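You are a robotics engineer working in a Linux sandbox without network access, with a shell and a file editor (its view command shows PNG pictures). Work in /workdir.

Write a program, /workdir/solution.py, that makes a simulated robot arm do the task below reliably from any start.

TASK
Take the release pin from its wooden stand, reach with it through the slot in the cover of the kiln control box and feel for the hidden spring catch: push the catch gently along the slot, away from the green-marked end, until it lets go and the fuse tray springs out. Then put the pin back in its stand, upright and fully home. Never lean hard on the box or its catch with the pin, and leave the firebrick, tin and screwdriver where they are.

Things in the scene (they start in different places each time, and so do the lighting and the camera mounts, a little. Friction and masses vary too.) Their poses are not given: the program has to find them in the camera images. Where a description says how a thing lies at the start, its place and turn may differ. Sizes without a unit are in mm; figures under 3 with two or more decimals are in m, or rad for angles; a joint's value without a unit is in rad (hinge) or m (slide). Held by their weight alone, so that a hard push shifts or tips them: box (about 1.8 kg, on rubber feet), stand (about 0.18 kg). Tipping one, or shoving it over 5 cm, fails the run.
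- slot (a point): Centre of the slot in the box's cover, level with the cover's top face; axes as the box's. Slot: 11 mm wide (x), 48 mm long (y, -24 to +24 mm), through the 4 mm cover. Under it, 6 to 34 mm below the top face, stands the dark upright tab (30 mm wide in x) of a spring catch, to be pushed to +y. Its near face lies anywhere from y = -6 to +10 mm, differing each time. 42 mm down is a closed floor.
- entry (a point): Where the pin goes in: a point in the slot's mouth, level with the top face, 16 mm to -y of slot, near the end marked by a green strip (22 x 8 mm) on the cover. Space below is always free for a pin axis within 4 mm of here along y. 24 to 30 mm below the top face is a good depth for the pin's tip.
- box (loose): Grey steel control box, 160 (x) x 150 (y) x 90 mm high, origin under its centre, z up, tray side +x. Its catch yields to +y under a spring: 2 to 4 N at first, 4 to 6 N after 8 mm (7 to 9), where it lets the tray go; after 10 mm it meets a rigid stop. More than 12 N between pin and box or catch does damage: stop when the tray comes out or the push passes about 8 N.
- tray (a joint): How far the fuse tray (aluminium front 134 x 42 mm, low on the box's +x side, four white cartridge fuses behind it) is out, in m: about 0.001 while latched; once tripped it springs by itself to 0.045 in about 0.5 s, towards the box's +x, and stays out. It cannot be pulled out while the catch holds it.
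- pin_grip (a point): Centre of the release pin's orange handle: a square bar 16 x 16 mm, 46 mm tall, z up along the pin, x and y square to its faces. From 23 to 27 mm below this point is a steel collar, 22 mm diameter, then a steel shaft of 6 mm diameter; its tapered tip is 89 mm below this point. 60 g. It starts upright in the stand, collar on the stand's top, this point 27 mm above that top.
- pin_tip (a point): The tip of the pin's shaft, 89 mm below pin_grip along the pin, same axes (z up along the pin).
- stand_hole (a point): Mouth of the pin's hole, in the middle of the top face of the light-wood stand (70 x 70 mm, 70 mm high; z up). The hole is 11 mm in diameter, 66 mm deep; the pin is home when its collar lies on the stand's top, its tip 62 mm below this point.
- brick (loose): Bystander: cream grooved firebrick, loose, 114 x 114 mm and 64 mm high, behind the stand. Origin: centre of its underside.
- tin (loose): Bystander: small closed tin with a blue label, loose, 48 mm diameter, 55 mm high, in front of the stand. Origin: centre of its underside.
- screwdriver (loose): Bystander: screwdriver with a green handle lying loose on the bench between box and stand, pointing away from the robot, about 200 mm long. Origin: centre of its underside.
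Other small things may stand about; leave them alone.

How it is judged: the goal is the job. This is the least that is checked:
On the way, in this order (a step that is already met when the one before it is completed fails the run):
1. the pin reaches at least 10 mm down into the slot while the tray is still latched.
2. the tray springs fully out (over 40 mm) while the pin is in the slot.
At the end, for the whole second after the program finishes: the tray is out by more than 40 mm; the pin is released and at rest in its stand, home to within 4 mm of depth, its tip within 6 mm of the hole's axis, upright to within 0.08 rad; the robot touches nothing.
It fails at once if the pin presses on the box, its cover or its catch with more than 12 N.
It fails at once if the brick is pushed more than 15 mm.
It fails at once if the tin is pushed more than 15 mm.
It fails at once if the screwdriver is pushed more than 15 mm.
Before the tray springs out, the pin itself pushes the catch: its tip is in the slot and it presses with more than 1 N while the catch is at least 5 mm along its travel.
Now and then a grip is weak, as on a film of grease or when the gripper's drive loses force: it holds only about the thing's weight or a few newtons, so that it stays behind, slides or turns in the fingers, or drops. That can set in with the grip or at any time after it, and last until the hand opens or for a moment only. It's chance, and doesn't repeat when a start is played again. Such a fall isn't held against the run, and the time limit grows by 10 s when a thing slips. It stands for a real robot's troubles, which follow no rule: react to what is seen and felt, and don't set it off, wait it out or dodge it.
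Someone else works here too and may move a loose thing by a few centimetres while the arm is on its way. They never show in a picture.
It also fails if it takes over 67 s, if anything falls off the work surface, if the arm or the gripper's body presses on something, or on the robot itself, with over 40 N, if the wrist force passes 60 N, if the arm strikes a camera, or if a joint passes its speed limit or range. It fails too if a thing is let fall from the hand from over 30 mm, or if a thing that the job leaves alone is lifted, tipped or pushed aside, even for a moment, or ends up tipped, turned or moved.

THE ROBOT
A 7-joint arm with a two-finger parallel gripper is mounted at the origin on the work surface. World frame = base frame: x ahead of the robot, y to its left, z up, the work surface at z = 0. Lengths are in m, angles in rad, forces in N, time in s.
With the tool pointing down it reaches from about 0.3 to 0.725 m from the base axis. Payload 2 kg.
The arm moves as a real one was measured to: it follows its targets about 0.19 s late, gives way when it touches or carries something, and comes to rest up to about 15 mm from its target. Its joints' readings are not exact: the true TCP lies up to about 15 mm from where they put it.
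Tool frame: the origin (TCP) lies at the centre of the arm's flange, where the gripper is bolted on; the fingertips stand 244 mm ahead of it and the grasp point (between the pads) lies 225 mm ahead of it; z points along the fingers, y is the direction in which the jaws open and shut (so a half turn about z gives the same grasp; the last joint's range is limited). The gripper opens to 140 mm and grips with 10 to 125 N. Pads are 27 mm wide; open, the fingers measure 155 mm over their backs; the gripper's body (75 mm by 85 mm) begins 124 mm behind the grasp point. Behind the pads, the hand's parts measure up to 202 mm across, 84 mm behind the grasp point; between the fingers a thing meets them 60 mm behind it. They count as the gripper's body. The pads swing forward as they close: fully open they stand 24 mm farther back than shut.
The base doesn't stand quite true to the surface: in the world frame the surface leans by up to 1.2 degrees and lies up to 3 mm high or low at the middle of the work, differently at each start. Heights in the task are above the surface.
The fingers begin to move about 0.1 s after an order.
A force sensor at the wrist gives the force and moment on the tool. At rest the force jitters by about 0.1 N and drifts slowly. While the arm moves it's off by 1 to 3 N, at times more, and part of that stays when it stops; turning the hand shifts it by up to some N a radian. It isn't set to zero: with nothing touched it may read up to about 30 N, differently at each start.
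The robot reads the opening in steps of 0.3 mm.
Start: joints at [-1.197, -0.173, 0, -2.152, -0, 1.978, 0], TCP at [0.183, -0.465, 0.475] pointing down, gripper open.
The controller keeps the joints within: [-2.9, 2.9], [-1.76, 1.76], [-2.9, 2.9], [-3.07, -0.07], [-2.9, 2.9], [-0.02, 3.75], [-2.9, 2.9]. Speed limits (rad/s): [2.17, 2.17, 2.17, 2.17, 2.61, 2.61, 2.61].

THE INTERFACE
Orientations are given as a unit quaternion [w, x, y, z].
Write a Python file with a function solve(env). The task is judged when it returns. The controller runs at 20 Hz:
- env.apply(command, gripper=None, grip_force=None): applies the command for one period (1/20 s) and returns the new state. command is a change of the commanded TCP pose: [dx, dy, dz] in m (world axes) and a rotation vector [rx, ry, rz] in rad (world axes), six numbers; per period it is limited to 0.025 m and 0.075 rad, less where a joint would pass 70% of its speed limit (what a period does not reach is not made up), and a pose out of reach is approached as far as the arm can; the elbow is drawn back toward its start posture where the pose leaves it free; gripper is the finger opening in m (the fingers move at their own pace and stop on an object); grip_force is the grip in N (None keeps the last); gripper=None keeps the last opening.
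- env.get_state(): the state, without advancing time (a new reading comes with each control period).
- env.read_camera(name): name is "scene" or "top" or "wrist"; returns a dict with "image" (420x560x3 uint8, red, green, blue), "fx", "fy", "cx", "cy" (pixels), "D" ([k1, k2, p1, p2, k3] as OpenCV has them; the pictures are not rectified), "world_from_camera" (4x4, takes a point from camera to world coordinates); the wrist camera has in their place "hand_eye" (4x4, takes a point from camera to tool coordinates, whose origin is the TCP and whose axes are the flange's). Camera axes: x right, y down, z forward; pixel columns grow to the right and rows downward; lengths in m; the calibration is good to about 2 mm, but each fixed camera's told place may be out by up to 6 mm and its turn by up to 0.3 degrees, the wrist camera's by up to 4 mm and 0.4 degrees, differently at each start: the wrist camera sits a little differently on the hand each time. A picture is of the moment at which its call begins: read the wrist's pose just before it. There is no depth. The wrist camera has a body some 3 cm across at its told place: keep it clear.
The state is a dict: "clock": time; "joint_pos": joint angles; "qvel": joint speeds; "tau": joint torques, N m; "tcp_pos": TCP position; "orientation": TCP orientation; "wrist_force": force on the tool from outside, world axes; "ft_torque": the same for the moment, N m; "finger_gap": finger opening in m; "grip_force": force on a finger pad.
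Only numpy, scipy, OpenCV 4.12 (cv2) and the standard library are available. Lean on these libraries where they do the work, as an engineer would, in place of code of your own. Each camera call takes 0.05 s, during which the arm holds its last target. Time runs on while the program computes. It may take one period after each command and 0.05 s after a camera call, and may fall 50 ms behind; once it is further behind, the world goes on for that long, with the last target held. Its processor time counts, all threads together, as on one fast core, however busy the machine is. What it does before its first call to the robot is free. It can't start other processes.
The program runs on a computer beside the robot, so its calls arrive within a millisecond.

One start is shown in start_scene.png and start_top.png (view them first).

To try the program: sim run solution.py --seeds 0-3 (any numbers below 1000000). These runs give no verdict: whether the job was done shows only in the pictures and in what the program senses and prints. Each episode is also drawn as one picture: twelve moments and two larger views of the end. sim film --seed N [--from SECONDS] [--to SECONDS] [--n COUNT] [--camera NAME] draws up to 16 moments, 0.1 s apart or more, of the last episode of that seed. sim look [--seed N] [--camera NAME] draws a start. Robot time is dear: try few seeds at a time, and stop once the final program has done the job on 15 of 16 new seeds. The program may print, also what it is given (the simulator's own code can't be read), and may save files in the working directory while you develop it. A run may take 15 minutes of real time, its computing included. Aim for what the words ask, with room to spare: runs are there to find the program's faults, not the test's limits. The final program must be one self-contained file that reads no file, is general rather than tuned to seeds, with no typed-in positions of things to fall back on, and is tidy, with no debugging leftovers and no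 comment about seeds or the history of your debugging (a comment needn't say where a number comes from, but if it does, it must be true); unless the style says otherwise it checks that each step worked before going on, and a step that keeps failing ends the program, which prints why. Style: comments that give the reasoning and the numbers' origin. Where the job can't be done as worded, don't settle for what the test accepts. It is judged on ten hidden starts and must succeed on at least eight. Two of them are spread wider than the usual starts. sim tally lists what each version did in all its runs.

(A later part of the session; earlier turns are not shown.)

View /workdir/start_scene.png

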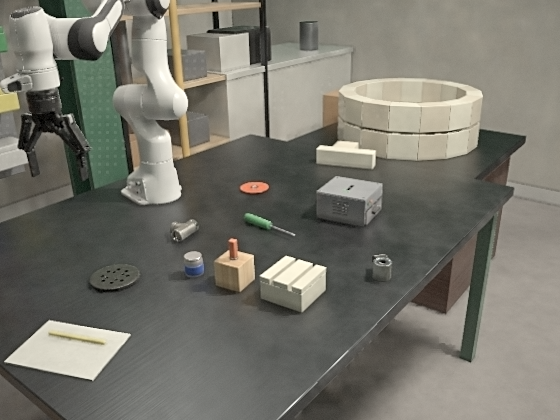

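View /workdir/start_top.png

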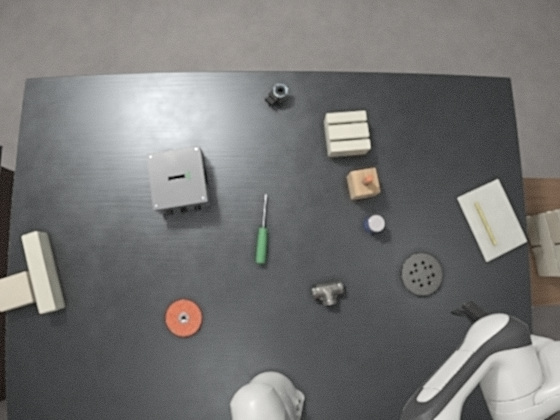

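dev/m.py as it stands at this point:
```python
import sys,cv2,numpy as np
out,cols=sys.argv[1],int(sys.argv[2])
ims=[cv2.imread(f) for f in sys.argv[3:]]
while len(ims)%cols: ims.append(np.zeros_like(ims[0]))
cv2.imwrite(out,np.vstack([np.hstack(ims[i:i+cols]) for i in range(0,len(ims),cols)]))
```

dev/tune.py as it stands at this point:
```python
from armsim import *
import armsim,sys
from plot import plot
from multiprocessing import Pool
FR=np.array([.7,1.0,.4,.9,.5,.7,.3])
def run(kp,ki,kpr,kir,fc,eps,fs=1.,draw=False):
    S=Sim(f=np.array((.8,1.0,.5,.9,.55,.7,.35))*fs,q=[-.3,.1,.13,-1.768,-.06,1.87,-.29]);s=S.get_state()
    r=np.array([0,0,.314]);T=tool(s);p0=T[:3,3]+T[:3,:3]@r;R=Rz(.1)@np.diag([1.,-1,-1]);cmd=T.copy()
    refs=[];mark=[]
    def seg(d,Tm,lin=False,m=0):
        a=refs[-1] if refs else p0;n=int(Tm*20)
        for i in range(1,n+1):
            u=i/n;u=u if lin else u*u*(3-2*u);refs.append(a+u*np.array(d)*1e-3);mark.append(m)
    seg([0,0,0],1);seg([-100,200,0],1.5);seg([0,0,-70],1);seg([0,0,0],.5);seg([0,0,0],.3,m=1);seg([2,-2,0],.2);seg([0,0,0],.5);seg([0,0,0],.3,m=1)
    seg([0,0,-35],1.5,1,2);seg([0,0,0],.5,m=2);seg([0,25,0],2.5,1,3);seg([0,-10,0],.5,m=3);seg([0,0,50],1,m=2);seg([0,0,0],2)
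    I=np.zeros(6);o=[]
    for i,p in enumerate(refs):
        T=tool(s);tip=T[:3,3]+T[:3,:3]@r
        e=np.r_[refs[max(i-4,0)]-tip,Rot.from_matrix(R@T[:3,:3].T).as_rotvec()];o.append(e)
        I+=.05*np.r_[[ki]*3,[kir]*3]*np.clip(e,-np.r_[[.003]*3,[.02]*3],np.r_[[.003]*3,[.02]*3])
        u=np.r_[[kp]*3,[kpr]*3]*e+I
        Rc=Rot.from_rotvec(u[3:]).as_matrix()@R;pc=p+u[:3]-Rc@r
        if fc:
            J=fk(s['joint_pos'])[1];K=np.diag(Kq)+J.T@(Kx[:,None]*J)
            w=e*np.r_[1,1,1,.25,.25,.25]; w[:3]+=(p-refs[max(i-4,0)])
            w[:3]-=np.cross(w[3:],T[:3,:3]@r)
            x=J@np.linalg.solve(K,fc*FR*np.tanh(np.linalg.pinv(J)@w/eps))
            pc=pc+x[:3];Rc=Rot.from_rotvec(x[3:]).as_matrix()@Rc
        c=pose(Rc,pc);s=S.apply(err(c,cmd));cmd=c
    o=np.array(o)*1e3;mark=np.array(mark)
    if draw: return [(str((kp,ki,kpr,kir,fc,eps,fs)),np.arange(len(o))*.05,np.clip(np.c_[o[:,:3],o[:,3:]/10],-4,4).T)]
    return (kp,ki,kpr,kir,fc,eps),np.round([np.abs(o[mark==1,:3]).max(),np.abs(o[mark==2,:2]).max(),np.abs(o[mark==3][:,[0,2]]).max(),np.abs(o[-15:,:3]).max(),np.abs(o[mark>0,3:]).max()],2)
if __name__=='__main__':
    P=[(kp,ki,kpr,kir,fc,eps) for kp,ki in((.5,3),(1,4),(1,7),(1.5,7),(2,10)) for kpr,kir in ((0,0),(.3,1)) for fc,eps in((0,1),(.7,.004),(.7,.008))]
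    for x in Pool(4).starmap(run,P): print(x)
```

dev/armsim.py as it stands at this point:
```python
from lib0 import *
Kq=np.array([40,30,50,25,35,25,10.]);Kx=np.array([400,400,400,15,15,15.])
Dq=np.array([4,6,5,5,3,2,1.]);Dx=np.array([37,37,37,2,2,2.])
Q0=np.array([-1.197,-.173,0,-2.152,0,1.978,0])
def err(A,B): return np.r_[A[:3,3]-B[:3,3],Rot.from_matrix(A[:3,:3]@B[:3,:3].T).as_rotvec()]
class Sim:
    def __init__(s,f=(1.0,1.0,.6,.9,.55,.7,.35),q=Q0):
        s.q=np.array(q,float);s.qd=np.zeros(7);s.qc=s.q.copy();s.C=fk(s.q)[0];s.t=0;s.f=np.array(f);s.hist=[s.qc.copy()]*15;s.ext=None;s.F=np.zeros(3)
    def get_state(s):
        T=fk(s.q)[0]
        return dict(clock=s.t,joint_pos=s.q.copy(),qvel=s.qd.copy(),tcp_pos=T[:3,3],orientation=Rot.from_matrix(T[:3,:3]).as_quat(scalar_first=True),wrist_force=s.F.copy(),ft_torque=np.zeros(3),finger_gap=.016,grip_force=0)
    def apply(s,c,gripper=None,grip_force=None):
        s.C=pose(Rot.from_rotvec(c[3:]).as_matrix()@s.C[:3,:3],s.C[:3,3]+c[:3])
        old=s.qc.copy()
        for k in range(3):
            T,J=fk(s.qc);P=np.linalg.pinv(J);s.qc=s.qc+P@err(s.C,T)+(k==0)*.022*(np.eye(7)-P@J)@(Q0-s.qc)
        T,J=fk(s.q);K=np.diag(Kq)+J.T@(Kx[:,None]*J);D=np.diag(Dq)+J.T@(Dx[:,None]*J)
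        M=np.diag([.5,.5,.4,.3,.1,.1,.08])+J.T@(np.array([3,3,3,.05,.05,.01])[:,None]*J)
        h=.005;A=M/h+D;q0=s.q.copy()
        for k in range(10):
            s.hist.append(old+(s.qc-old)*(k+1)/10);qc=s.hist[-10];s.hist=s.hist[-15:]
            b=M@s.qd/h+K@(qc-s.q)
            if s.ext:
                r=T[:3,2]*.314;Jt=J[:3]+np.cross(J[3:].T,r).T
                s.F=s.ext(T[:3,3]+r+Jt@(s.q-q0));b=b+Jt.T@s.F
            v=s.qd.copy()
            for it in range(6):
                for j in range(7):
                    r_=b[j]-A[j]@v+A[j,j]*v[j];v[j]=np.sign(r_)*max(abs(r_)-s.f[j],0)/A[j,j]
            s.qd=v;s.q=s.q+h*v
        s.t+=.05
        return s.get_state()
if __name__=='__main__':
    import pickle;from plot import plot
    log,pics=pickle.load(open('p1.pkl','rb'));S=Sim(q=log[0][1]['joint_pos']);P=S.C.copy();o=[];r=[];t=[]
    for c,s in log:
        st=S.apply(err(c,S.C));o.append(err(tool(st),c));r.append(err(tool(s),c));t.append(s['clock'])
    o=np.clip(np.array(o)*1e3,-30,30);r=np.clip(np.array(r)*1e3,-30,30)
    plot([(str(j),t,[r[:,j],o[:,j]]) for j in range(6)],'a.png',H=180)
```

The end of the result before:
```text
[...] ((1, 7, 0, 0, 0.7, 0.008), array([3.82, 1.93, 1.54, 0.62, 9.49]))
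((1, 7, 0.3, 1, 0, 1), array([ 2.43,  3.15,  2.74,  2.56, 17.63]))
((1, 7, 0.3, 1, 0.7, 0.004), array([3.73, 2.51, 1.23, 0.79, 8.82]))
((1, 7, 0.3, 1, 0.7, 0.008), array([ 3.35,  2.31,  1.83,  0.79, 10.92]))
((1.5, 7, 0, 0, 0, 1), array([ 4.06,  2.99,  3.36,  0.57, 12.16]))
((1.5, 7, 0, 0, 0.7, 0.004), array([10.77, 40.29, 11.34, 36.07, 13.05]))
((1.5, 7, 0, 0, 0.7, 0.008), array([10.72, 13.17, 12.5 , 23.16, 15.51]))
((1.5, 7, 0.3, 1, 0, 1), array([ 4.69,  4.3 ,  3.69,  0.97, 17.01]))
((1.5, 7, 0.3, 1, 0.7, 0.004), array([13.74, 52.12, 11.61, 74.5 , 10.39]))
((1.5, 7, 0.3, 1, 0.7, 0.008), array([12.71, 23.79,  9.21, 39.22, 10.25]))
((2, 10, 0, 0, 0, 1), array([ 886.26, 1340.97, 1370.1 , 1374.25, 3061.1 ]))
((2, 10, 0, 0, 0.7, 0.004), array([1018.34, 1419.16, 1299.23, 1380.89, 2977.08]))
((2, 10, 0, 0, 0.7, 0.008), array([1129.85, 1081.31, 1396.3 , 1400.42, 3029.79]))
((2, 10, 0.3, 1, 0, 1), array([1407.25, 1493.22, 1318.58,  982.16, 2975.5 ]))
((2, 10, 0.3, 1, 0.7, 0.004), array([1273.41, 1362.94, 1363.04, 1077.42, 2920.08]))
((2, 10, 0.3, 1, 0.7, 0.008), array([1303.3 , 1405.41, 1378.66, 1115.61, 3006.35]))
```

```bash
cd /workdir/dev; sed -i 's/qc=s.hist\[-10\]/qc=s.hist[-13]/' armsim.py; python3 - <<'E'
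s=open('tune.py').read()
s=s.replace("I+=.05*np.r_","I+=(np.linalg.norm(p-refs[max(i-8,0)])<.016)*.05*np.r_")
s=s.replace("FR=np.array([.7,1.0,.4,.9,.5,.7,.3])","FR=np.array([.6,1.1,.4,.85,.5,.75,.3])")
s=s.replace("fs=1.,draw","wr=.25,ff=1,fs=1.,draw").replace("np.r_[1,1,1,.25,.25,.25]; w[:3]+=(","np.r_[1,1,1,wr,wr,wr]; w[:3]+=ff*(")
s=s[:s.index("if __name__")]+'''
def f(P):
    r=np.array([run(*P,fs=fs)[1] for fs in (.8,1.2)]);return r[:,:4].mean(),np.round(P,4),r
if __name__=='__main__':
    g=np.random.default_rng(0)
    P=[(g.uniform(0,1.1),g.uniform(1,5),g.uniform(0,.3),g.uniform(0,.7),g.uniform(.6,1.05),np.exp(g.uniform(np.log(.001),np.log(.006))),g.uniform(0,.6),g.uniform(.3,1.5)) for i in range(160)]
    np.set_printoptions(suppress=True,linewidth=200)
    for x in sorted(Pool(4).map(f,P),key=lambda x:x[0])[:12]: print(round(x[0],2),x[1],x[2].ravel())
'''
open('tune.py','w').write(s)
E
time OMP_NUM_THREADS=1 python3 tune.py
```

```text
1.18 [0.7495 2.6086 0.1477 0.4702 0.767  0.0011 0.5785 0.9272] [ 1.38  1.95  0.83  0.26  4.63  0.97  2.37  1.11  0.56 12.2 ]
1.18 [0.3985 2.6698 0.1624 0.0788 0.7831 0.001  0.4466 1.3223] [1.2  1.85 0.75 0.24 3.48 0.99 2.58 1.27 0.6  9.24]
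1.2 [0.6209 2.938  0.2696 0.0602 0.9133 0.0018 0.1052 1.1098] [1.38 2.27 0.62 0.3  4.83 0.94 1.86 1.2  1.06 7.41]
1.2 [0.7843 3.8375 0.2047 0.5897 0.8598 0.0025 0.3101 1.3668] [ 1.15  2.61  0.6   0.21  5.68  0.97  2.42  1.16  0.51 10.1 ]
1.21 [0.6913 4.5817 0.051  0.1049 0.6549 0.0011 0.3205 0.4989] [ 0.99  1.77  0.98  0.28  5.1   0.93  3.23  1.3   0.24 11.72]
1.23 [0.8095 4.1823 0.1766 0.0914 0.6377 0.0018 0.5565 0.8671] [ 0.92  1.68  0.93  0.23  4.67  0.9   3.23  1.25  0.69 11.61]
1.25 [0.4598 2.5699 0.0406 0.0793 0.835  0.0028 0.3112 1.0357] [0.6  2.25 0.89 0.55 4.33 0.89 2.55 1.33 0.9  9.42]
1.25 [0.7    4.3649 0.086  0.3649 1.0078 0.0035 0.124  1.4598] [1.44 2.38 0.69 0.92 7.34 1.25 1.96 1.01 0.32 9.42]
1.25 [0.9495 3.1658 0.0899 0.2959 0.6127 0.0012 0.4024 1.0766] [ 1.3   1.48  1.12  0.23  6.02  1.3   2.81  1.23  0.51 13.51]
1.25 [0.3991 2.3196 0.2831 0.1395 0.8305 0.001  0.098  1.3601] [1.29 1.67 0.76 0.14 3.51 1.45 2.33 1.21 1.18 9.24]
1.25 [0.0827 1.1019 0.0646 0.0953 0.9575 0.0013 0.204  0.3159] [0.49 1.82 1.18 0.15 5.77 1.12 2.37 1.69 1.21 8.13]
1.26 [0.2977 2.5026 0.2822 0.2463 0.794  0.0017 0.5857 0.7378] [ 0.78  2.07  1.13  0.5   3.93  1.11  2.52  1.3   0.64 10.42]

real	0m49.329s
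user	3m12.636s
sys	0m0.074s
```

```bash
cd /workdir/dev; python3 -c "
from tune import *
plot(sum([run(.5,2.6,.15,.3,.85,.0015,.4,1.,fs=fs,draw=True) for fs in (.7,1,1.3)],[])+run(.5,2.6,.15,.3,0,.0015,.4,1.,draw=True),'a.png',H=280)"
```

View /workdir/dev/a.png

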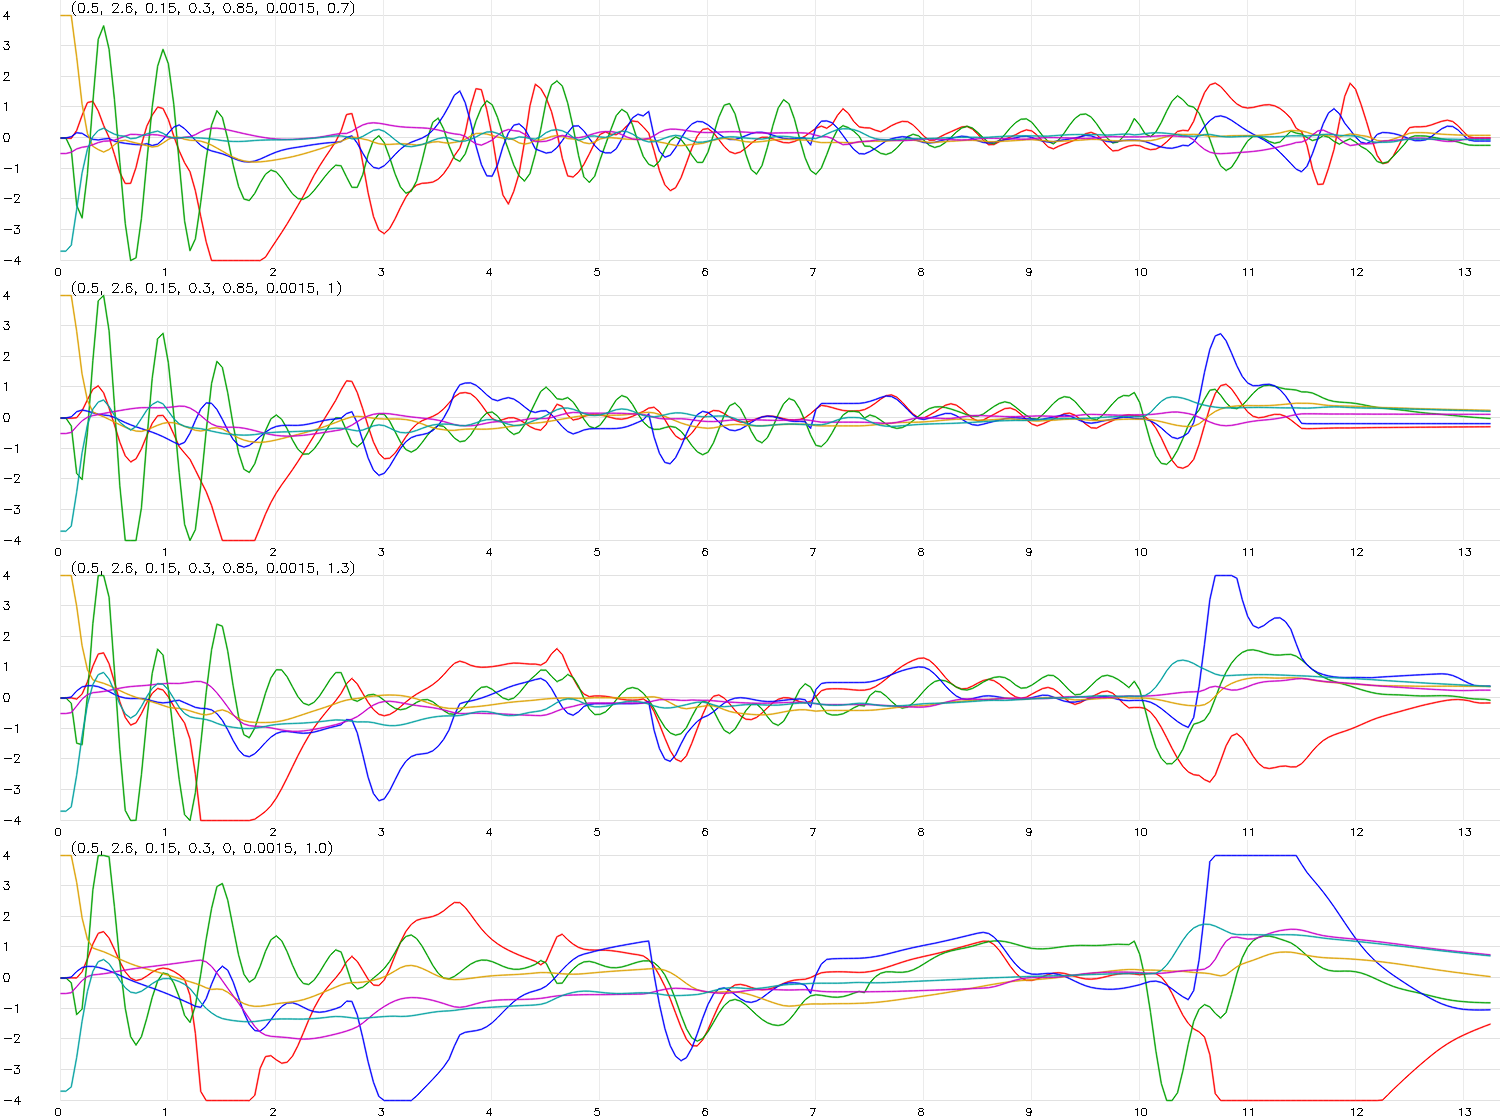

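```bash
cd /workdir; for s in $(seq 6 29); do sim look --seed $s --camera top; done >/dev/null; python3 dev/m.py dev/b.png 4 pics/look_{14..37}.png; python3 - <<'E'
import cv2,numpy as np
b=cv2.imread('dev/b.png');cv2.imwrite('dev/b.png',cv2.resize(b,None,fx=.75,fy=.75,interpolation=cv2.INTER_AREA))
a=cv2.imread('dev/w1.png')[170:270,200:300];c=cv2.imread('dev/w9.png')[175:275,205:305]
cv2.imwrite('dev/a.png',cv2.resize(np.hstack([a,c]),None,fx=7,fy=7,interpolation=cv2.INTER_CUBIC))
print(a[62,47],a[30,50],a[47,49],a[55,30])
E
```

View /workdir/dev/a.png

View /workdir/dev/b.png

```text
[107 139 201] [160 186 215] [119 133 160] [ 95 115 139]
```

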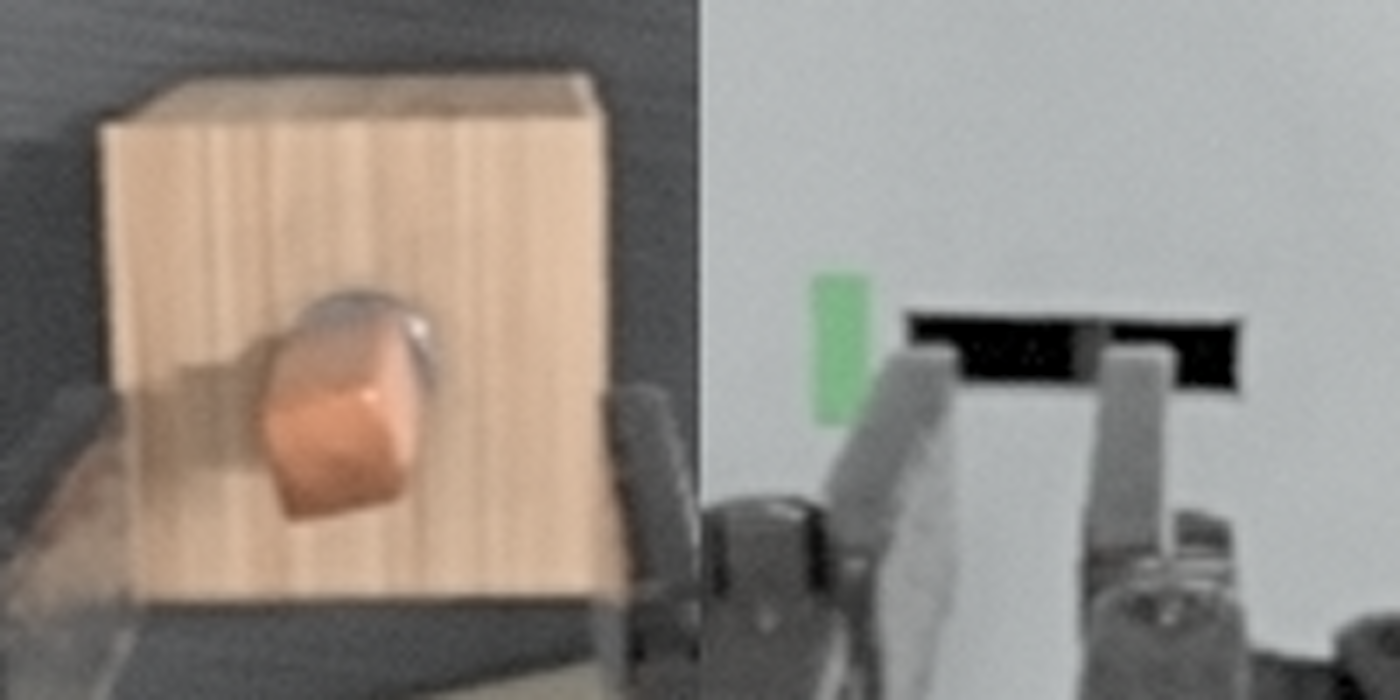

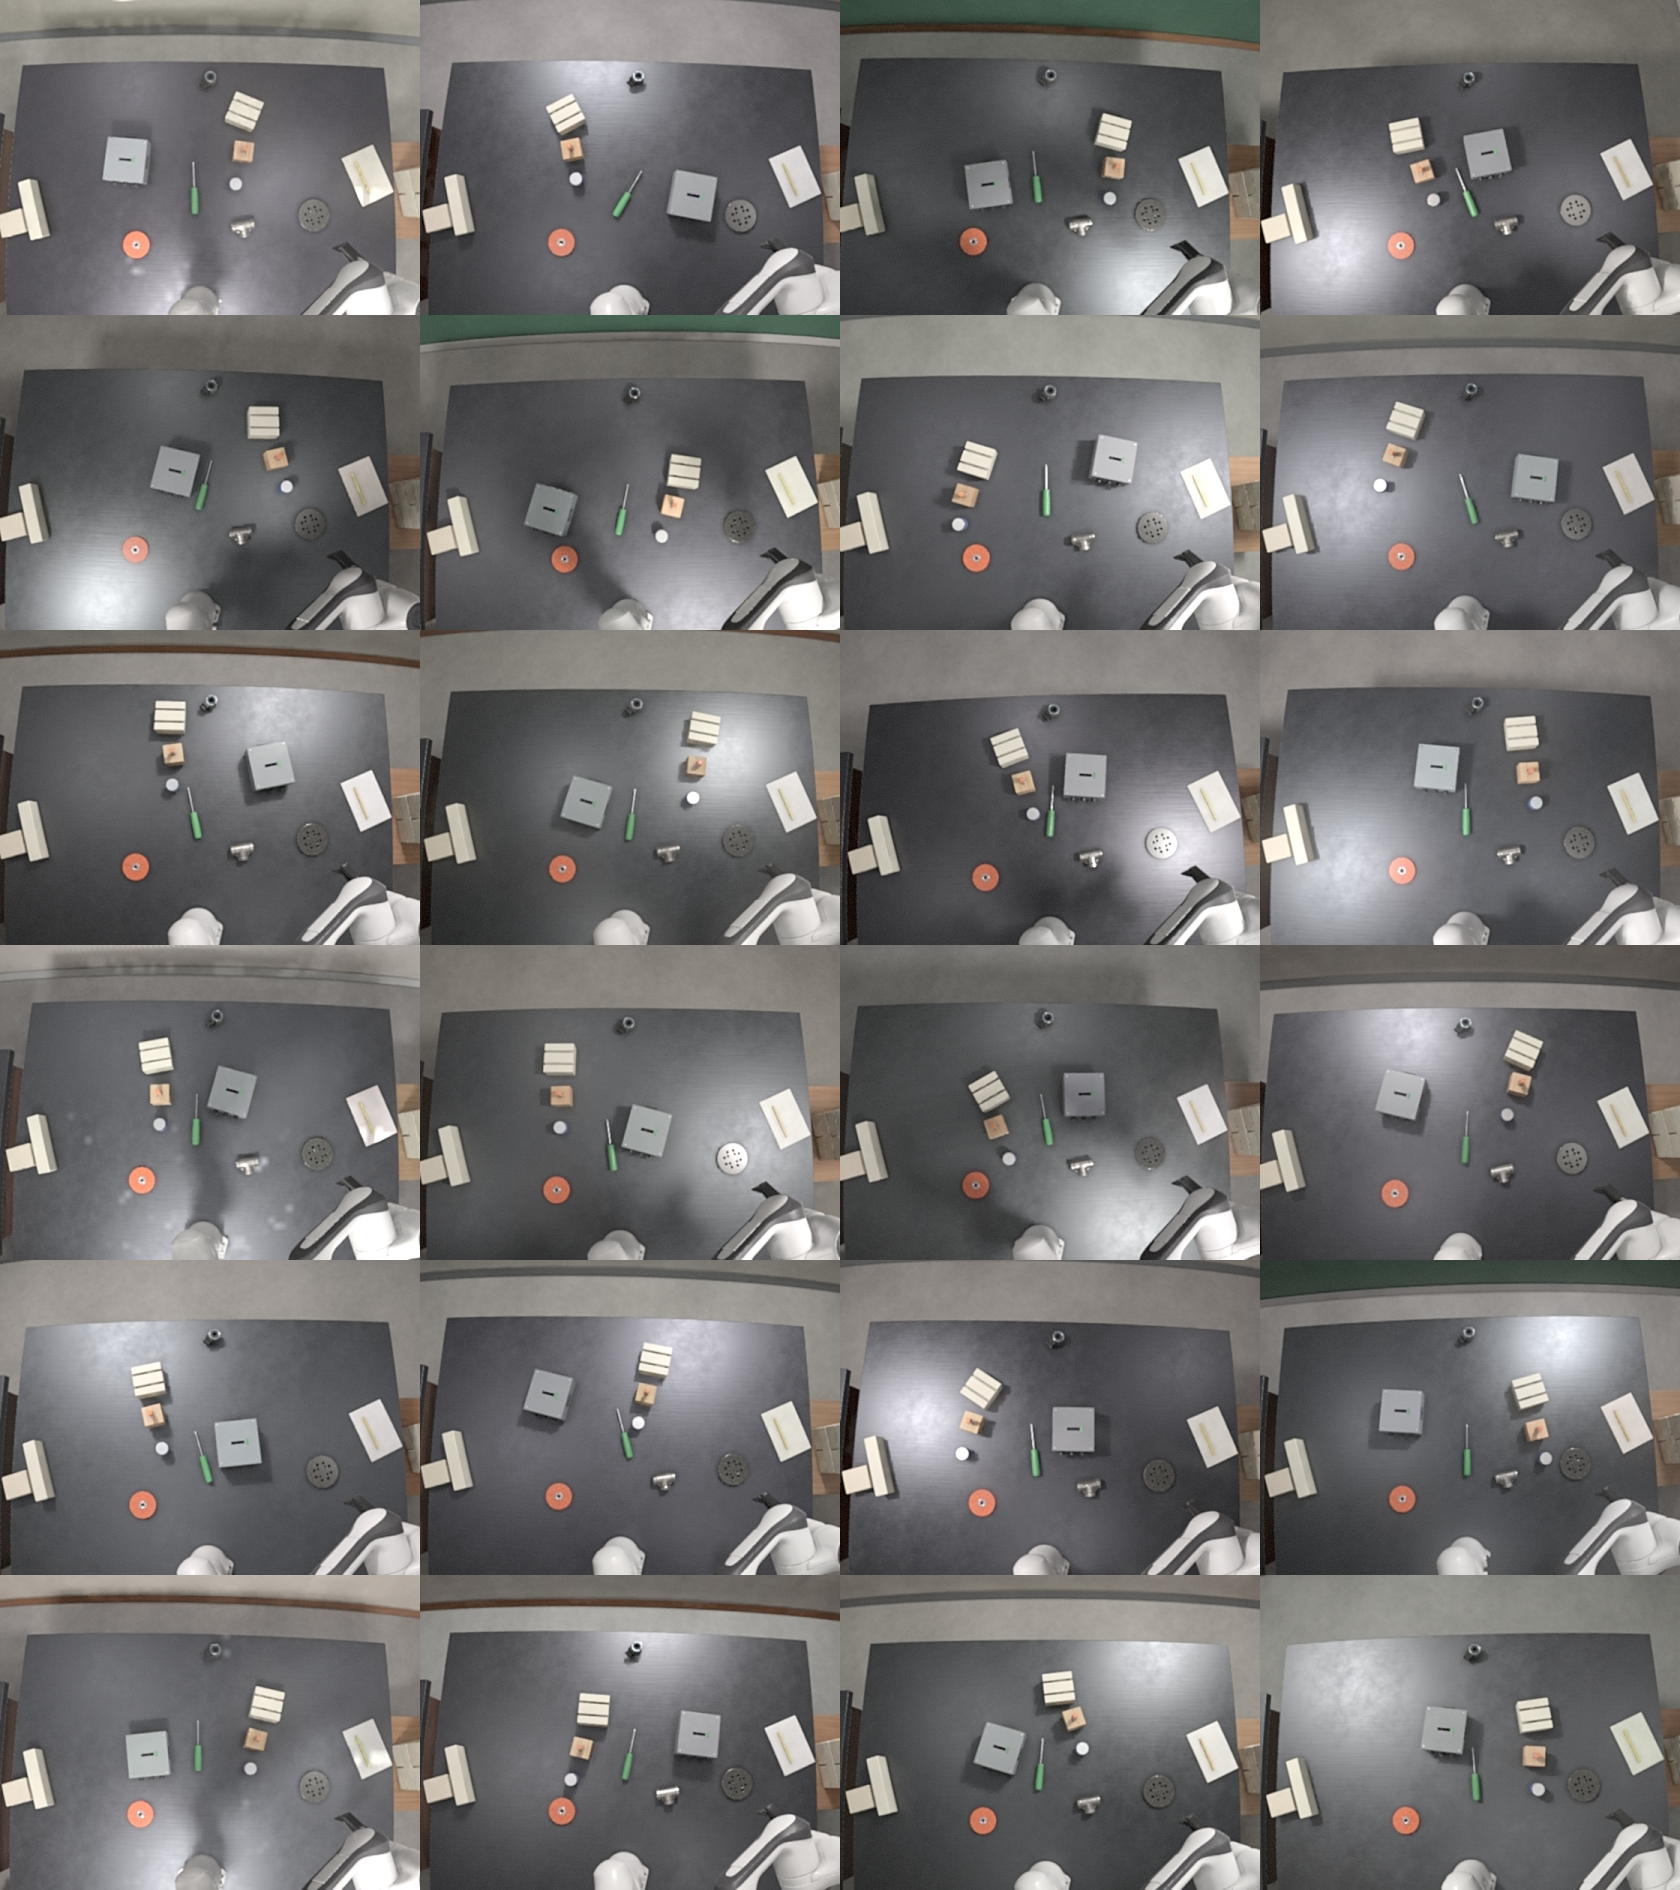

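```bash
cd /workdir; cat > dev/core.py <<'E'
from collections import deque

import cv2
import numpy as np
from scipy.ndimage import gaussian_filter1d
from scipy.optimize import least_squares
from scipy.spatial.transform import Rotation

cv2.setNumThreads(1)

BOX_SIZE = (0.160, 0.150, 0.090)
SLOT_SIZE = (0.011, 0.048)
STAND_SIZE = (0.070, 0.070, 0.070)
HANDLE_SIZE = (0.016, 0.016, 0.046)
GRASP_Z = 0.225
FINGERTIP_Z = 0.244
PERIOD = 0.05
UP = np.array([0.0, 0.0, 1.0])
DOWN = np.diag([1.0, -1.0, -1.0])


class Failure(Exception):
    """A step that cannot be completed; the message says why."""


def pose(rot=np.eye(3), pos=(0, 0, 0)):
    out = np.eye(4)
    out[:3, :3], out[:3, 3] = rot, pos
    return out


def turn(rotvec):
    return cv2.Rodrigues(np.asarray(rotvec, float))[0]


def turn_between(rot_to, rot_from):
    return Rotation.from_matrix(rot_to @ rot_from.T).as_rotvec()


def carry(frame, points):
    return np.asarray(points, float) @ frame[:3, :3].T + frame[:3, 3]


def yaw_of(frame):
    return np.arctan2(frame[1, 0], frame[0, 0])


def wrap(angle, period=2 * np.pi):
    return (angle + period / 2) % period - period / 2


def tool_pose(state):
    rot = Rotation.from_quat(state["orientation"], scalar_first=True).as_matrix()
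    return pose(rot, state["tcp_pos"])


class View:
    def __init__(self, shot, state):
        self.image = shot["image"].astype(np.float32)
        self.K = np.array([[shot["fx"], 0, shot["cx"]], [0, shot["fy"], shot["cy"]], [0, 0, 1]])
        self.D = np.asarray(shot["D"], float)
        self.tool = tool_pose(state)
        self.gap = state["finger_gap"]
        self.on_wrist = "hand_eye" in shot
        self.camera = (self.tool @ shot["hand_eye"] if self.on_wrist
                       else np.asarray(shot["world_from_camera"]))
        self.eye = self.camera[:3, 3]

    def project(self, points):
        local = (np.asarray(points, float) - self.eye) @ self.camera[:3, :3]
        xy = local[..., :2] / local[..., 2:]
        r2 = np.minimum((xy ** 2).sum(-1, keepdims=True), 2.0)
        xy = xy * (1 + self.D[0] * r2 + self.D[1] * r2 ** 2)
        return xy * np.diag(self.K)[:2] + self.K[:2, 2]

    def sample(self, pixels):
        return cv2.remap(self.image, pixels.astype(np.float32), None, cv2.INTER_LINEAR)

    def plan(self, centre, half, step):
        xs, ys = (np.arange(-h, h, step) for h in half)
        grid = np.stack(np.broadcast_arrays(xs[None], ys[:, None], 0.0), -1) + centre
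        return self.sample(self.project(grid)), grid

    def unhidden(self, points):
        pixels = self.project(points)
        seen = ((pixels > 8) & (pixels < np.array(self.image.shape[1::-1]) - 8)).all(-1)
        if self.on_wrist:
            back = np.linalg.inv(self.tool)
            eye = carry(back, self.eye)
            ray = carry(back, points) - eye
            ray /= ray[..., 2:]
            tips = eye + ray * (FINGERTIP_Z - eye[2])
            links = eye + ray * (0.17 - eye[2])
            seen &= ~((tips[..., 0] > -0.020) & (abs(tips[..., 1]) < self.gap / 2 + 0.05))
            seen &= links[..., 0] < -0.018
        return seen


def brightness(rgb):
    return rgb @ np.float32([0.299, 0.587, 0.114])


def warmth(rgb):
    return (rgb[..., 0] - rgb[..., 2]) / (rgb[..., 0] + 20)


def redness(rgb):
    return (rgb[..., 0] - rgb[..., 1]) / (rgb[..., 0] + 20)


def greenness(rgb):
    return (rgb[..., 1] - (rgb[..., 0] + rgb[..., 2]) / 2) / (rgb[..., 1] + 20)


def blobs(mask, grid, min_area):
    step = grid[0, 1, 0] - grid[0, 0, 0]
    contours, _ = cv2.findContours(mask.astype(np.uint8), cv2.RETR_EXTERNAL, cv2.CHAIN_APPROX_NONE)
    for contour in contours:
        if cv2.contourArea(contour) * step ** 2 < min_area:
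            continue
        (u, v), (w, h), angle = cv2.minAreaRect(contour)
        inside = cv2.drawContours(np.zeros(mask.shape, np.uint8), [contour], 0, 1, -1) > 0
        yield (grid[0, 0] + [u * step, v * step, 0], (max(w, h) + 1) * step, (min(w, h) + 1) * step,
               np.radians(angle + (90 if h > w else 0)), inside)


def spot_box(view, centre, half, step):
    plan, grid = view.plan(centre, half, step)
    grey = brightness(plan)
    size = int(0.022 / step) | 1
    cover = cv2.morphologyEx(grey, cv2.MORPH_CLOSE, np.ones((size, size)))
    size = int(0.006 / step) | 1
    dark = cv2.morphologyEx(np.uint8(grey < 0.6 * cover), cv2.MORPH_CLOSE, np.ones((size, size)))
    best, best_green = None, 0.025
    strip = np.stack(np.meshgrid(np.linspace(-0.007, 0.007, 5), np.linspace(-0.002, 0.002, 3), 0.0), -1)[:, :, 0]
    for middle, length, width, angle, _ in blobs(dark, grid, 1.5e-4):
        if not (0.038 < length < 0.060 and width < 0.020):
            continue
        for yaw in (angle - np.pi / 2, angle + np.pi / 2):
            box = pose(turn(yaw * UP), middle)
            on, *off = (view.sample(view.project(carry(box, strip + [x, y, 0]))).mean((0, 1))
                        for x, y in ((0, -0.032), (0, 0.032), (-0.025, -0.032), (0.025, -0.032), (0, -0.05)))
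            green = greenness(on) - greenness(np.array(off)).max()
            if green > best_green and brightness(np.array(off)).min() > 0.6 * brightness(on):
                best, best_green = box, green
    return best


def spot_stand(view, centre, half, step):
    plan, grid = view.plan(centre, half, step)
    plan = cv2.GaussianBlur(plan, (0, 0), 1.0)
    hue = cv2.cvtColor(plan, cv2.COLOR_RGB2HSV)[..., 0]
    warm = warmth(plan)
    mask = np.uint8((warm > 0.15) & (hue < 42) & (plan[..., 0] > 60))
    size = int(0.012 / step) | 1
    mask = cv2.morphologyEx(mask, cv2.MORPH_OPEN, cv2.getStructuringElement(cv2.MORPH_ELLIPSE, (size, size)))
    best, best_miss = None, 3.0
    for middle, length, width, angle, inside in blobs(mask, grid, 0.002):
        miss = np.linalg.norm([(length - 0.078) / 0.012, (width - 0.072) / 0.010,
                               (np.median(hue[inside]) - 29) / 6, (np.median(warm[inside]) - 0.27) / 0.08])
        if miss < best_miss:
            best, best_miss = pose(turn(wrap(angle, np.pi / 2) * UP), middle), miss
    return best


def rectangle(sx, sy, z=0.0, y=0.0):
    corners = np.array([[1, -1, 0], [1, 1, 0], [-1, 1, 0], [-1, -1, 0]]) * [sx / 2, sy / 2, 0] + [0, y, z]
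    return [(corners[i], corners[(i + 1) % 4]) for i in range(4)]


def block_outline(size, frame, eye, top=0.0):
    eye = carry(np.linalg.inv(frame), eye)
    drop = np.array([0, 0, -size[2]])
    rim = rectangle(size[0], size[1], top)
    facing = [np.cross(b - a, UP) @ (eye - a) > 0 for a, b in rim]
    edges = []
    for i, (a, b) in enumerate(rim):
        edges.append((a + drop, b + drop) if facing[i] else (a, b))
        if facing[i] != facing[i - 1]:
            edges.append((a, a + drop) if facing[i] else (a + drop, a))
    return edges


def edge_points(edges, spacing):
    points, along = [], []
    for a, b in edges:
        length = np.linalg.norm(b - a)
        count = max(2, int(length / spacing))
        points.append(a + np.linspace(0.12, 0.88, count)[:, None] * (b - a))
        along.append(np.tile((b - a) / length, (count, 1)))
    return np.vstack(points), np.vstack(along)


def find_edges(view, points, along, channel, sign, reach):
    pixels = view.project(points)
    tangent = view.project(points + 1e-3 * along) - pixels
    tangent /= np.linalg.norm(tangent, axis=1, keepdims=True)
    normal = np.c_[-tangent[:, 1], tangent[:, 0]]
    offsets = np.arange(-reach - 1, reach + 1.01, 0.25)
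    scan = pixels[:, None] + offsets[:, None] * normal[:, None]
    profile = channel(sum(view.sample(scan + k * tangent[:, None]) for k in (-1, 0, 1)) / 3)
    slope = gaussian_filter1d(profile, 2.5, order=1, mode="nearest")
    slope = abs(slope) if sign == 0 else -sign * slope
    peak = slope.argmax(1)
    strength = slope.max(1)
    good = (abs(offsets[peak]) <= reach) & (strength > 0.15 * np.percentile(strength, 75))
    return pixels + offsets[peak, None] * normal, normal, good


def fit_pose(view, guess, passes, slack, spacing):
    def moved(x):
        return pose(turn(x[3:]) @ guess[:3, :3], guess[:3, 3] + x[:3])

    x = np.zeros(6)
    for groups, reach in passes:
        frame = moved(x)
        matches, total = [], 0
        for edges, channel, sign in groups:
            points, along = edge_points(edges, spacing)
            seen = view.unhidden(carry(frame, points))
            if seen.any():
                points, along = points[seen], along[seen]
                found, normal, good = find_edges(view, carry(frame, points), along @ frame[:3, :3].T,
                                                 channel, sign, reach)
                matches.append((points[good], found[good], normal[good]))
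                total += len(points)
        if total < 8:
            return guess, 0.0
        points, found, normal = (np.vstack(part) for part in zip(*matches))

        def misses(x):
            return ((view.project(carry(moved(x), points)) - found) * normal).sum(1)

        def residuals(x):
            miss = misses(x) / (0.2 * reach)
            return np.r_[np.sign(miss) * np.sqrt(np.log1p(miss ** 2)), x / slack]

        x = least_squares(residuals, x, x_scale=slack, loss="linear", max_nfev=12, ftol=1e-3).x
    view.dbg = getattr(view, 'dbg', []) + [(found, view.project(carry(moved(x), points)))]
    return moved(x), (abs(misses(x)) < 0.8).sum() / total


RESTING = np.array([0.02, 0.02, 0.01, 0.008, 0.008, 0.3])


def fit_box(view, guess):
    slot = (rectangle(*SLOT_SIZE), brightness, -1)
    rim = (rectangle(*BOX_SIZE[:2]), brightness, 0)
    return fit_pose(view, guess, [([slot], 4), ([slot, rim], 6), ([slot, rim], 2.5), ([slot, rim], 1.5)], RESTING, 0.004)


def fit_stand(view, guess):
    outline = block_outline(STAND_SIZE, guess, view.eye)
    coarse = [(outline, warmth, 1)]
    fine = [(outline, brightness, 1)]
    return fit_pose(view, guess, [(coarse, 8), (coarse, 4), (fine, 2), (fine, 1.5)], RESTING, 0.003)


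def fit_handle(view, stand):
    best = None
    for yaw in np.radians([-30, 0, 30]):
        guess = pose(turn(yaw * UP), carry(stand, [0, 0, 0.027]))
        outline = block_outline(HANDLE_SIZE, guess, view.eye, 0.023)
        top = [(rectangle(0.016, 0.016, 0.023), brightness, 0)]
        coarse = [(outline, redness, 1)]
        out = fit_pose(view, guess, [(coarse, 4), (coarse, 3), (top, 2)], np.array([.002, .002, .001, .01, .01, .5]), 0.0015)
        print('handle', np.degrees(yaw_of(out[0])), out[1], carry(np.linalg.inv(stand), out[0][:3, 3]))
        if best is None or out[1] > best[1]:
            best = out
    return best


DH = [(0, 0.333, 0), (0, 0, -90), (0, 0.316, 90), (0.0825, 0, 90), (-0.0825, 0.384, -90), (0, 0, 90), (0.088, 0.107, 90)]


def jacobian(joints):
    frame, origins, axes = np.eye(4), [], []
    for (a, d, twist), angle in zip(DH, joints):
        frame = frame @ pose(turn([np.radians(twist), 0, 0]), [a, 0, 0]) @ pose(turn(angle * UP), d * UP)
        origins.append(frame[:3, 3])
        axes.append(frame[:3, 2])
    return np.vstack([np.cross(axes, origins[-1] - np.array(origins)).T, np.transpose(axes)])


class Arm:
    JOINT_STIFFNESS = np.diag([40.0, 30, 50, 25, 35, 25, 10])
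    TOOL_STIFFNESS = np.diag([400.0, 400, 400, 15, 15, 15])
    FRICTION = np.array([0.25, 0.9, 0.2, 0.7, 0.4, 0.6, 0.25])
    GAIN_P = np.repeat([0.35, 0.15], 3)
    GAIN_I = np.repeat([2.6, 0.4], 3)

    def __init__(self, env):
        self.env = env
        self.state = env.get_state()
        self.command = self.tool
        self.wanted = deque([self.tool] * 9, maxlen=9)
        self.point = GRASP_Z * UP
        self.integral = np.zeros(6)
        self.error = np.zeros(6)
        self.forces = deque([self.state["wrist_force"]], maxlen=6)
        self.zero = self.state["wrist_force"]

    @property
    def tool(self):
        return tool_pose(self.state)

    @property
    def at(self):
        return carry(self.tool, self.point)

    @property
    def aim(self):
        return carry(self.wanted[-1], self.point)

    @property
    def force(self):
        return np.mean(list(self.forces)[-2:], axis=0) - self.zero

    def tare(self):
        self.zero = np.mean(self.forces, axis=0)

    def look(self, camera="wrist"):
        self.state = self.env.get_state()
        return View(self.env.read_camera(camera), self.state)

    def step(self, pos=None, rot=None, **grip):
        pos = self.aim if pos is None else pos
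        rot = self.wanted[-1][:3, :3] if rot is None else rot
        self.wanted.append(pose(rot, pos - rot @ self.point))
        tool, due = self.tool, self.wanted[-5]
        self.error = np.r_[carry(due, self.point) - self.at, turn_between(due[:3, :3], tool[:3, :3])]
        if np.linalg.norm(pos - carry(self.wanted[0], self.point)) < 0.016:
            cap = np.repeat([0.003, 0.02], 3)
            self.integral += PERIOD * self.GAIN_I * np.clip(self.error, -cap, cap)
        trim = self.GAIN_P * self.error + self.integral
        J = jacobian(self.state["joint_pos"])
        spin = 0.4 * turn_between(rot, tool[:3, :3])
        way = np.linalg.pinv(J) @ np.r_[pos - self.at - np.cross(spin, tool[:3, :3] @ self.point), spin]
        stiffness = self.JOINT_STIFFNESS + J.T @ self.TOOL_STIFFNESS @ J
        lead = J @ np.linalg.solve(stiffness, self.FRICTION * np.tanh(way / 0.002))
        rot = turn(trim[3:]) @ rot
        target = pose(turn(lead[3:]) @ rot, pos + trim[:3] - rot @ self.point + lead[:3])
        shift = target[:3, 3] - self.command[:3, 3]
        swing = turn_between(target[:3, :3], self.command[:3, :3])
        shift *= min(1, 0.024 / (np.linalg.norm(shift) + 1e-9))
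        swing *= min(1, 0.07 / (np.linalg.norm(swing) + 1e-9))
        self.command = pose(turn(swing) @ self.command[:3, :3], self.command[:3, 3] + shift)
        self.state = self.env.apply(np.r_[shift, swing], **grip)
        self.forces.append(self.state["wrist_force"])
        if hasattr(self.env,'note'): self.env.note(self)

    def wait(self, seconds, **grip):
        for _ in range(round(seconds / PERIOD)):
            self.step(**grip)

    def move(self, pos, rot=None, speed=0.25, stop=None):
        start, start_rot = self.aim, self.wanted[-1][:3, :3]
        swing = np.zeros(3) if rot is None else turn_between(rot, start_rot)
        distance = np.linalg.norm(pos - start)
        seconds = max(distance / speed, np.linalg.norm(swing) / 0.65, 3 * np.sqrt(min(distance, 0.1)), 0.15)
        count = int(np.ceil(seconds / PERIOD))
        for u in np.arange(1, count + 1) / count:
            u = u * u * (3 - 2 * u)
            self.step(start + u * (pos - start), turn(u * swing) @ start_rot)
            if stop and stop():
                return False
        return True

    def settle(self, tolerance=0.0008, seconds=1.5):
        calm = 0
        for _ in range(round(seconds / PERIOD)):
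            self.step()
            calm = calm + 1 if np.linalg.norm(self.aim - self.at) < tolerance else 0
            if calm >= 3:
                return True
        return False
E
cat > dev/rec.py <<'E'
import pickle,os,numpy as np
class Rec:
    def __init__(s,env): s.env=env;s.log=[];s.pics=[];s.notes=[]
    def get_state(s): return s.env.get_state()
    def apply(s,c,**k):
        st=s.env.apply(c,**k);s.log.append((np.array(c),k,st));return st
    def read_camera(s,n):
        st=s.env.get_state();c=s.env.read_camera(n);s.pics.append((n,c,st));return c
    def note(s,a): s.notes.append((a.state['clock'],a.aim,a.at,a.error.copy(),a.integral.copy(),a.force))
    def save(s):
        os.makedirs('/workdir/dev/logs',exist_ok=True);i=0
        while os.path.exists(f'/workdir/dev/logs/{i}.pkl'): i+=1
        pickle.dump(dict(log=s.log,pics=s.pics,notes=s.notes),open(f'/workdir/dev/logs/{i}.pkl','wb'));print('log',i)
E
cat > dev/t_top.py <<'E'
from core import *
import pickle,time
d=pickle.load(open('start0.pkl','rb'));np.set_printoptions(precision=3,suppress=True)
for i in [1,3,5,7,9,11]+list(range(14,38)):
    c=dict(d['top']);c['image']=cv2.imread(f'../pics/look_{i}.png')[...,::-1];v=View(c,d['s']);t=time.time()
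    b=spot_box(v,[.53,0,.09],(.3,.52),.002);s=spot_stand(v,[.53,0,.07],(.3,.52),.002)
    print(i,[None if x is None else (x[:2,3],round(np.degrees(yaw_of(x)))) for x in (b,s)],round(time.time()-t,3))
log,pics=pickle.load(open('p1.pkl','rb'))
for i,(st,c) in enumerate(pics):
    v=View(c,st);t=time.time()
    if i<8:
        g=spot_stand(v,[.62,-.12,.07],(.12,.12),.001)
        if g is None: print(None);continue
        f,q=fit_stand(v,g)
        if i<2: fit_handle(v,f)
    else:
        g=spot_box(v,[.49,.24,.09],(.12,.12),.001)
        g=f if g is None else g
        f,q=fit_box(v,g)
    print(i,g[:3,3],f[:3,3]*1e3,Rotation.from_matrix(f[:3,:3]).as_rotvec(),q,time.time()-t)
E
cd dev; python3 t_top.py
```

```text
1 [(array([0.495, 0.239]), -16), (array([ 0.618, -0.118]), 9)] 0.025
3 [(array([ 0.562, -0.132]), 16), (array([0.661, 0.209]), 0)] 0.023
5 [(array([0.587, 0.263]), -15), (array([ 0.465, -0.236]), -20)] 0.022
7 [(array([ 0.566, -0.119]), 0), (array([0.582, 0.114]), -16)] 0.022
9 [(array([0.605, 0.103]), -14), (array([ 0.485, -0.203]), -14)] 0.022
11 [(array([ 0.517, -0.213]), -6), (array([0.492, 0.247]), -18)] 0.022
14 [(array([0.546, 0.277]), -4), (array([ 0.576, -0.158]), -8)] 0.022
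15 [(array([ 0.41 , -0.262]), -11), (array([0.586, 0.182]), 11)] 0.023
16 [(array([0.454, 0.192]), 8), (array([ 0.515, -0.27 ]), -8)] 0.023
17 [(array([ 0.567, -0.099]), 11), (array([0.503, 0.141]), 18)] 0.023
18 [(array([0.558, 0.093]), -13), (array([ 0.605, -0.282]), 12)] 0.022
19 [(array([0.418, 0.259]), -16), (array([ 0.429, -0.189]), -14)] 0.023
20 [(array([ 0.6  , -0.276]), -11), (array([0.469, 0.28 ]), -16)] 0.023
21 [(array([ 0.529, -0.277]), -6), (array([0.622, 0.245]), -18)] 0.023
22 [(array([ 0.633, -0.261]), 10), (array([0.68 , 0.103]), 0)] 0.023
23 [(array([0.501, 0.124]), -17), (array([ 0.631, -0.284]), -6)] 0.023
24 [(array([ 0.596, -0.165]), 0), (array([0.572, 0.064]), 14)] 0.023
25 [(array([0.63 , 0.087]), -7), (array([ 0.61 , -0.254]), 5)] 0.022
26 [(array([ 0.593, -0.117]), -16), (array([0.587, 0.149]), 3)] 0.022
27 [(array([ 0.448, -0.097]), -15), (array([0.581, 0.222]), 0)] 0.022
28 [(array([ 0.58 , -0.163]), 0), (array([0.465, 0.165]), 21)] 0.022
29 [(array([0.585, 0.221]), -13), (array([ 0.622, -0.223]), -17)] 0.022
30 [(array([ 0.458, -0.134]), 6), (array([0.563, 0.175]), 16)] 0.022
31 [(array([0.644, 0.269]), -14), (array([ 0.641, -0.094]), -15)] 0.022
32 [(array([ 0.508, -0.119]), 0), (array([0.536, 0.252]), -18)] 0.023
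33 [(array([0.578, 0.221]), 0), (array([ 0.502, -0.279]), 11)] 0.022
34 [(array([0.471, 0.193]), 6), (array([ 0.525, -0.204]), -15)] 0.022
35 [(array([ 0.543, -0.287]), -8), (array([0.497, 0.143]), -14)] 0.022
36 [(array([0.496, 0.149]), -17), (array([ 0.605, -0.123]), 17)] 0.022
37 [(array([0.563, 0.06 ]), -7), (array([ 0.463, -0.272]), -5)] 0.022
handle -29.95463270175017 0.2631578947368421 [-0.002 -0.003  0.027]
handle 22.850384283553154 0.4 [0.003 0.003 0.027]
handle 16.000302108174434 0.7272727272727273 [-0.001 -0.001  0.027]
0 [ 0.627 -0.132  0.07 ] [ 627.196 -130.602   82.339] [-0.003  0.004  0.163] 1.0 0.05056500434875488
handle -29.999999999999996 0.0 [0.    0.    0.027]
handle 0.0 0.0 [0.    0.    0.027]
handle 29.999999999999996 0.0 [0.    0.    0.027]
1 [ 0.626 -0.133  0.07 ] [ 626.731 -127.953   80.298] [-0.006  0.006  0.171] 0.975609756097561 0.016823530197143555
2 [ 0.627 -0.131  0.07 ] [ 626.049 -128.34    80.613] [-0.009 -0.005  0.169] 1.0 0.016083240509033203
3 [ 0.627 -0.135  0.07 ] [ 626.403 -128.114   80.466] [-0.005  0.004  0.171] 0.9885057471264368 0.015787124633789062
4 [ 0.626 -0.129  0.07 ] [ 627.285 -129.519   74.438] [0.006 0.001 0.166] 1.0 0.015535593032836914
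5 [ 0.626 -0.133  0.07 ] [ 626.203 -128.187   80.11 ] [-0.008 -0.001  0.169] 1.0 0.01525425910949707
6 [ 0.627 -0.134  0.07 ] [ 626.805 -128.433   80.882] [-0.005  0.007  0.169] 1.0 0.01637411117553711
7 [ 0.626 -0.133  0.07 ] [ 626.16  -128.317   80.253] [-0.007 -0.002  0.169] 1.0 0.015464544296264648
8 [0.505 0.23  0.09 ] [503.078 231.099 102.797] [-0.    -0.008 -0.294] 1.0 0.013362884521484375
9 [0.506 0.231 0.09 ] [505.649 231.312  90.   ] [ 0.     0.    -0.227] 0.0 0.003725290298461914
10 [0.504 0.232 0.09 ] [504.14 231.98  90.  ] [ 0.     0.    -0.142] 0.0 0.0035254955291748047
```

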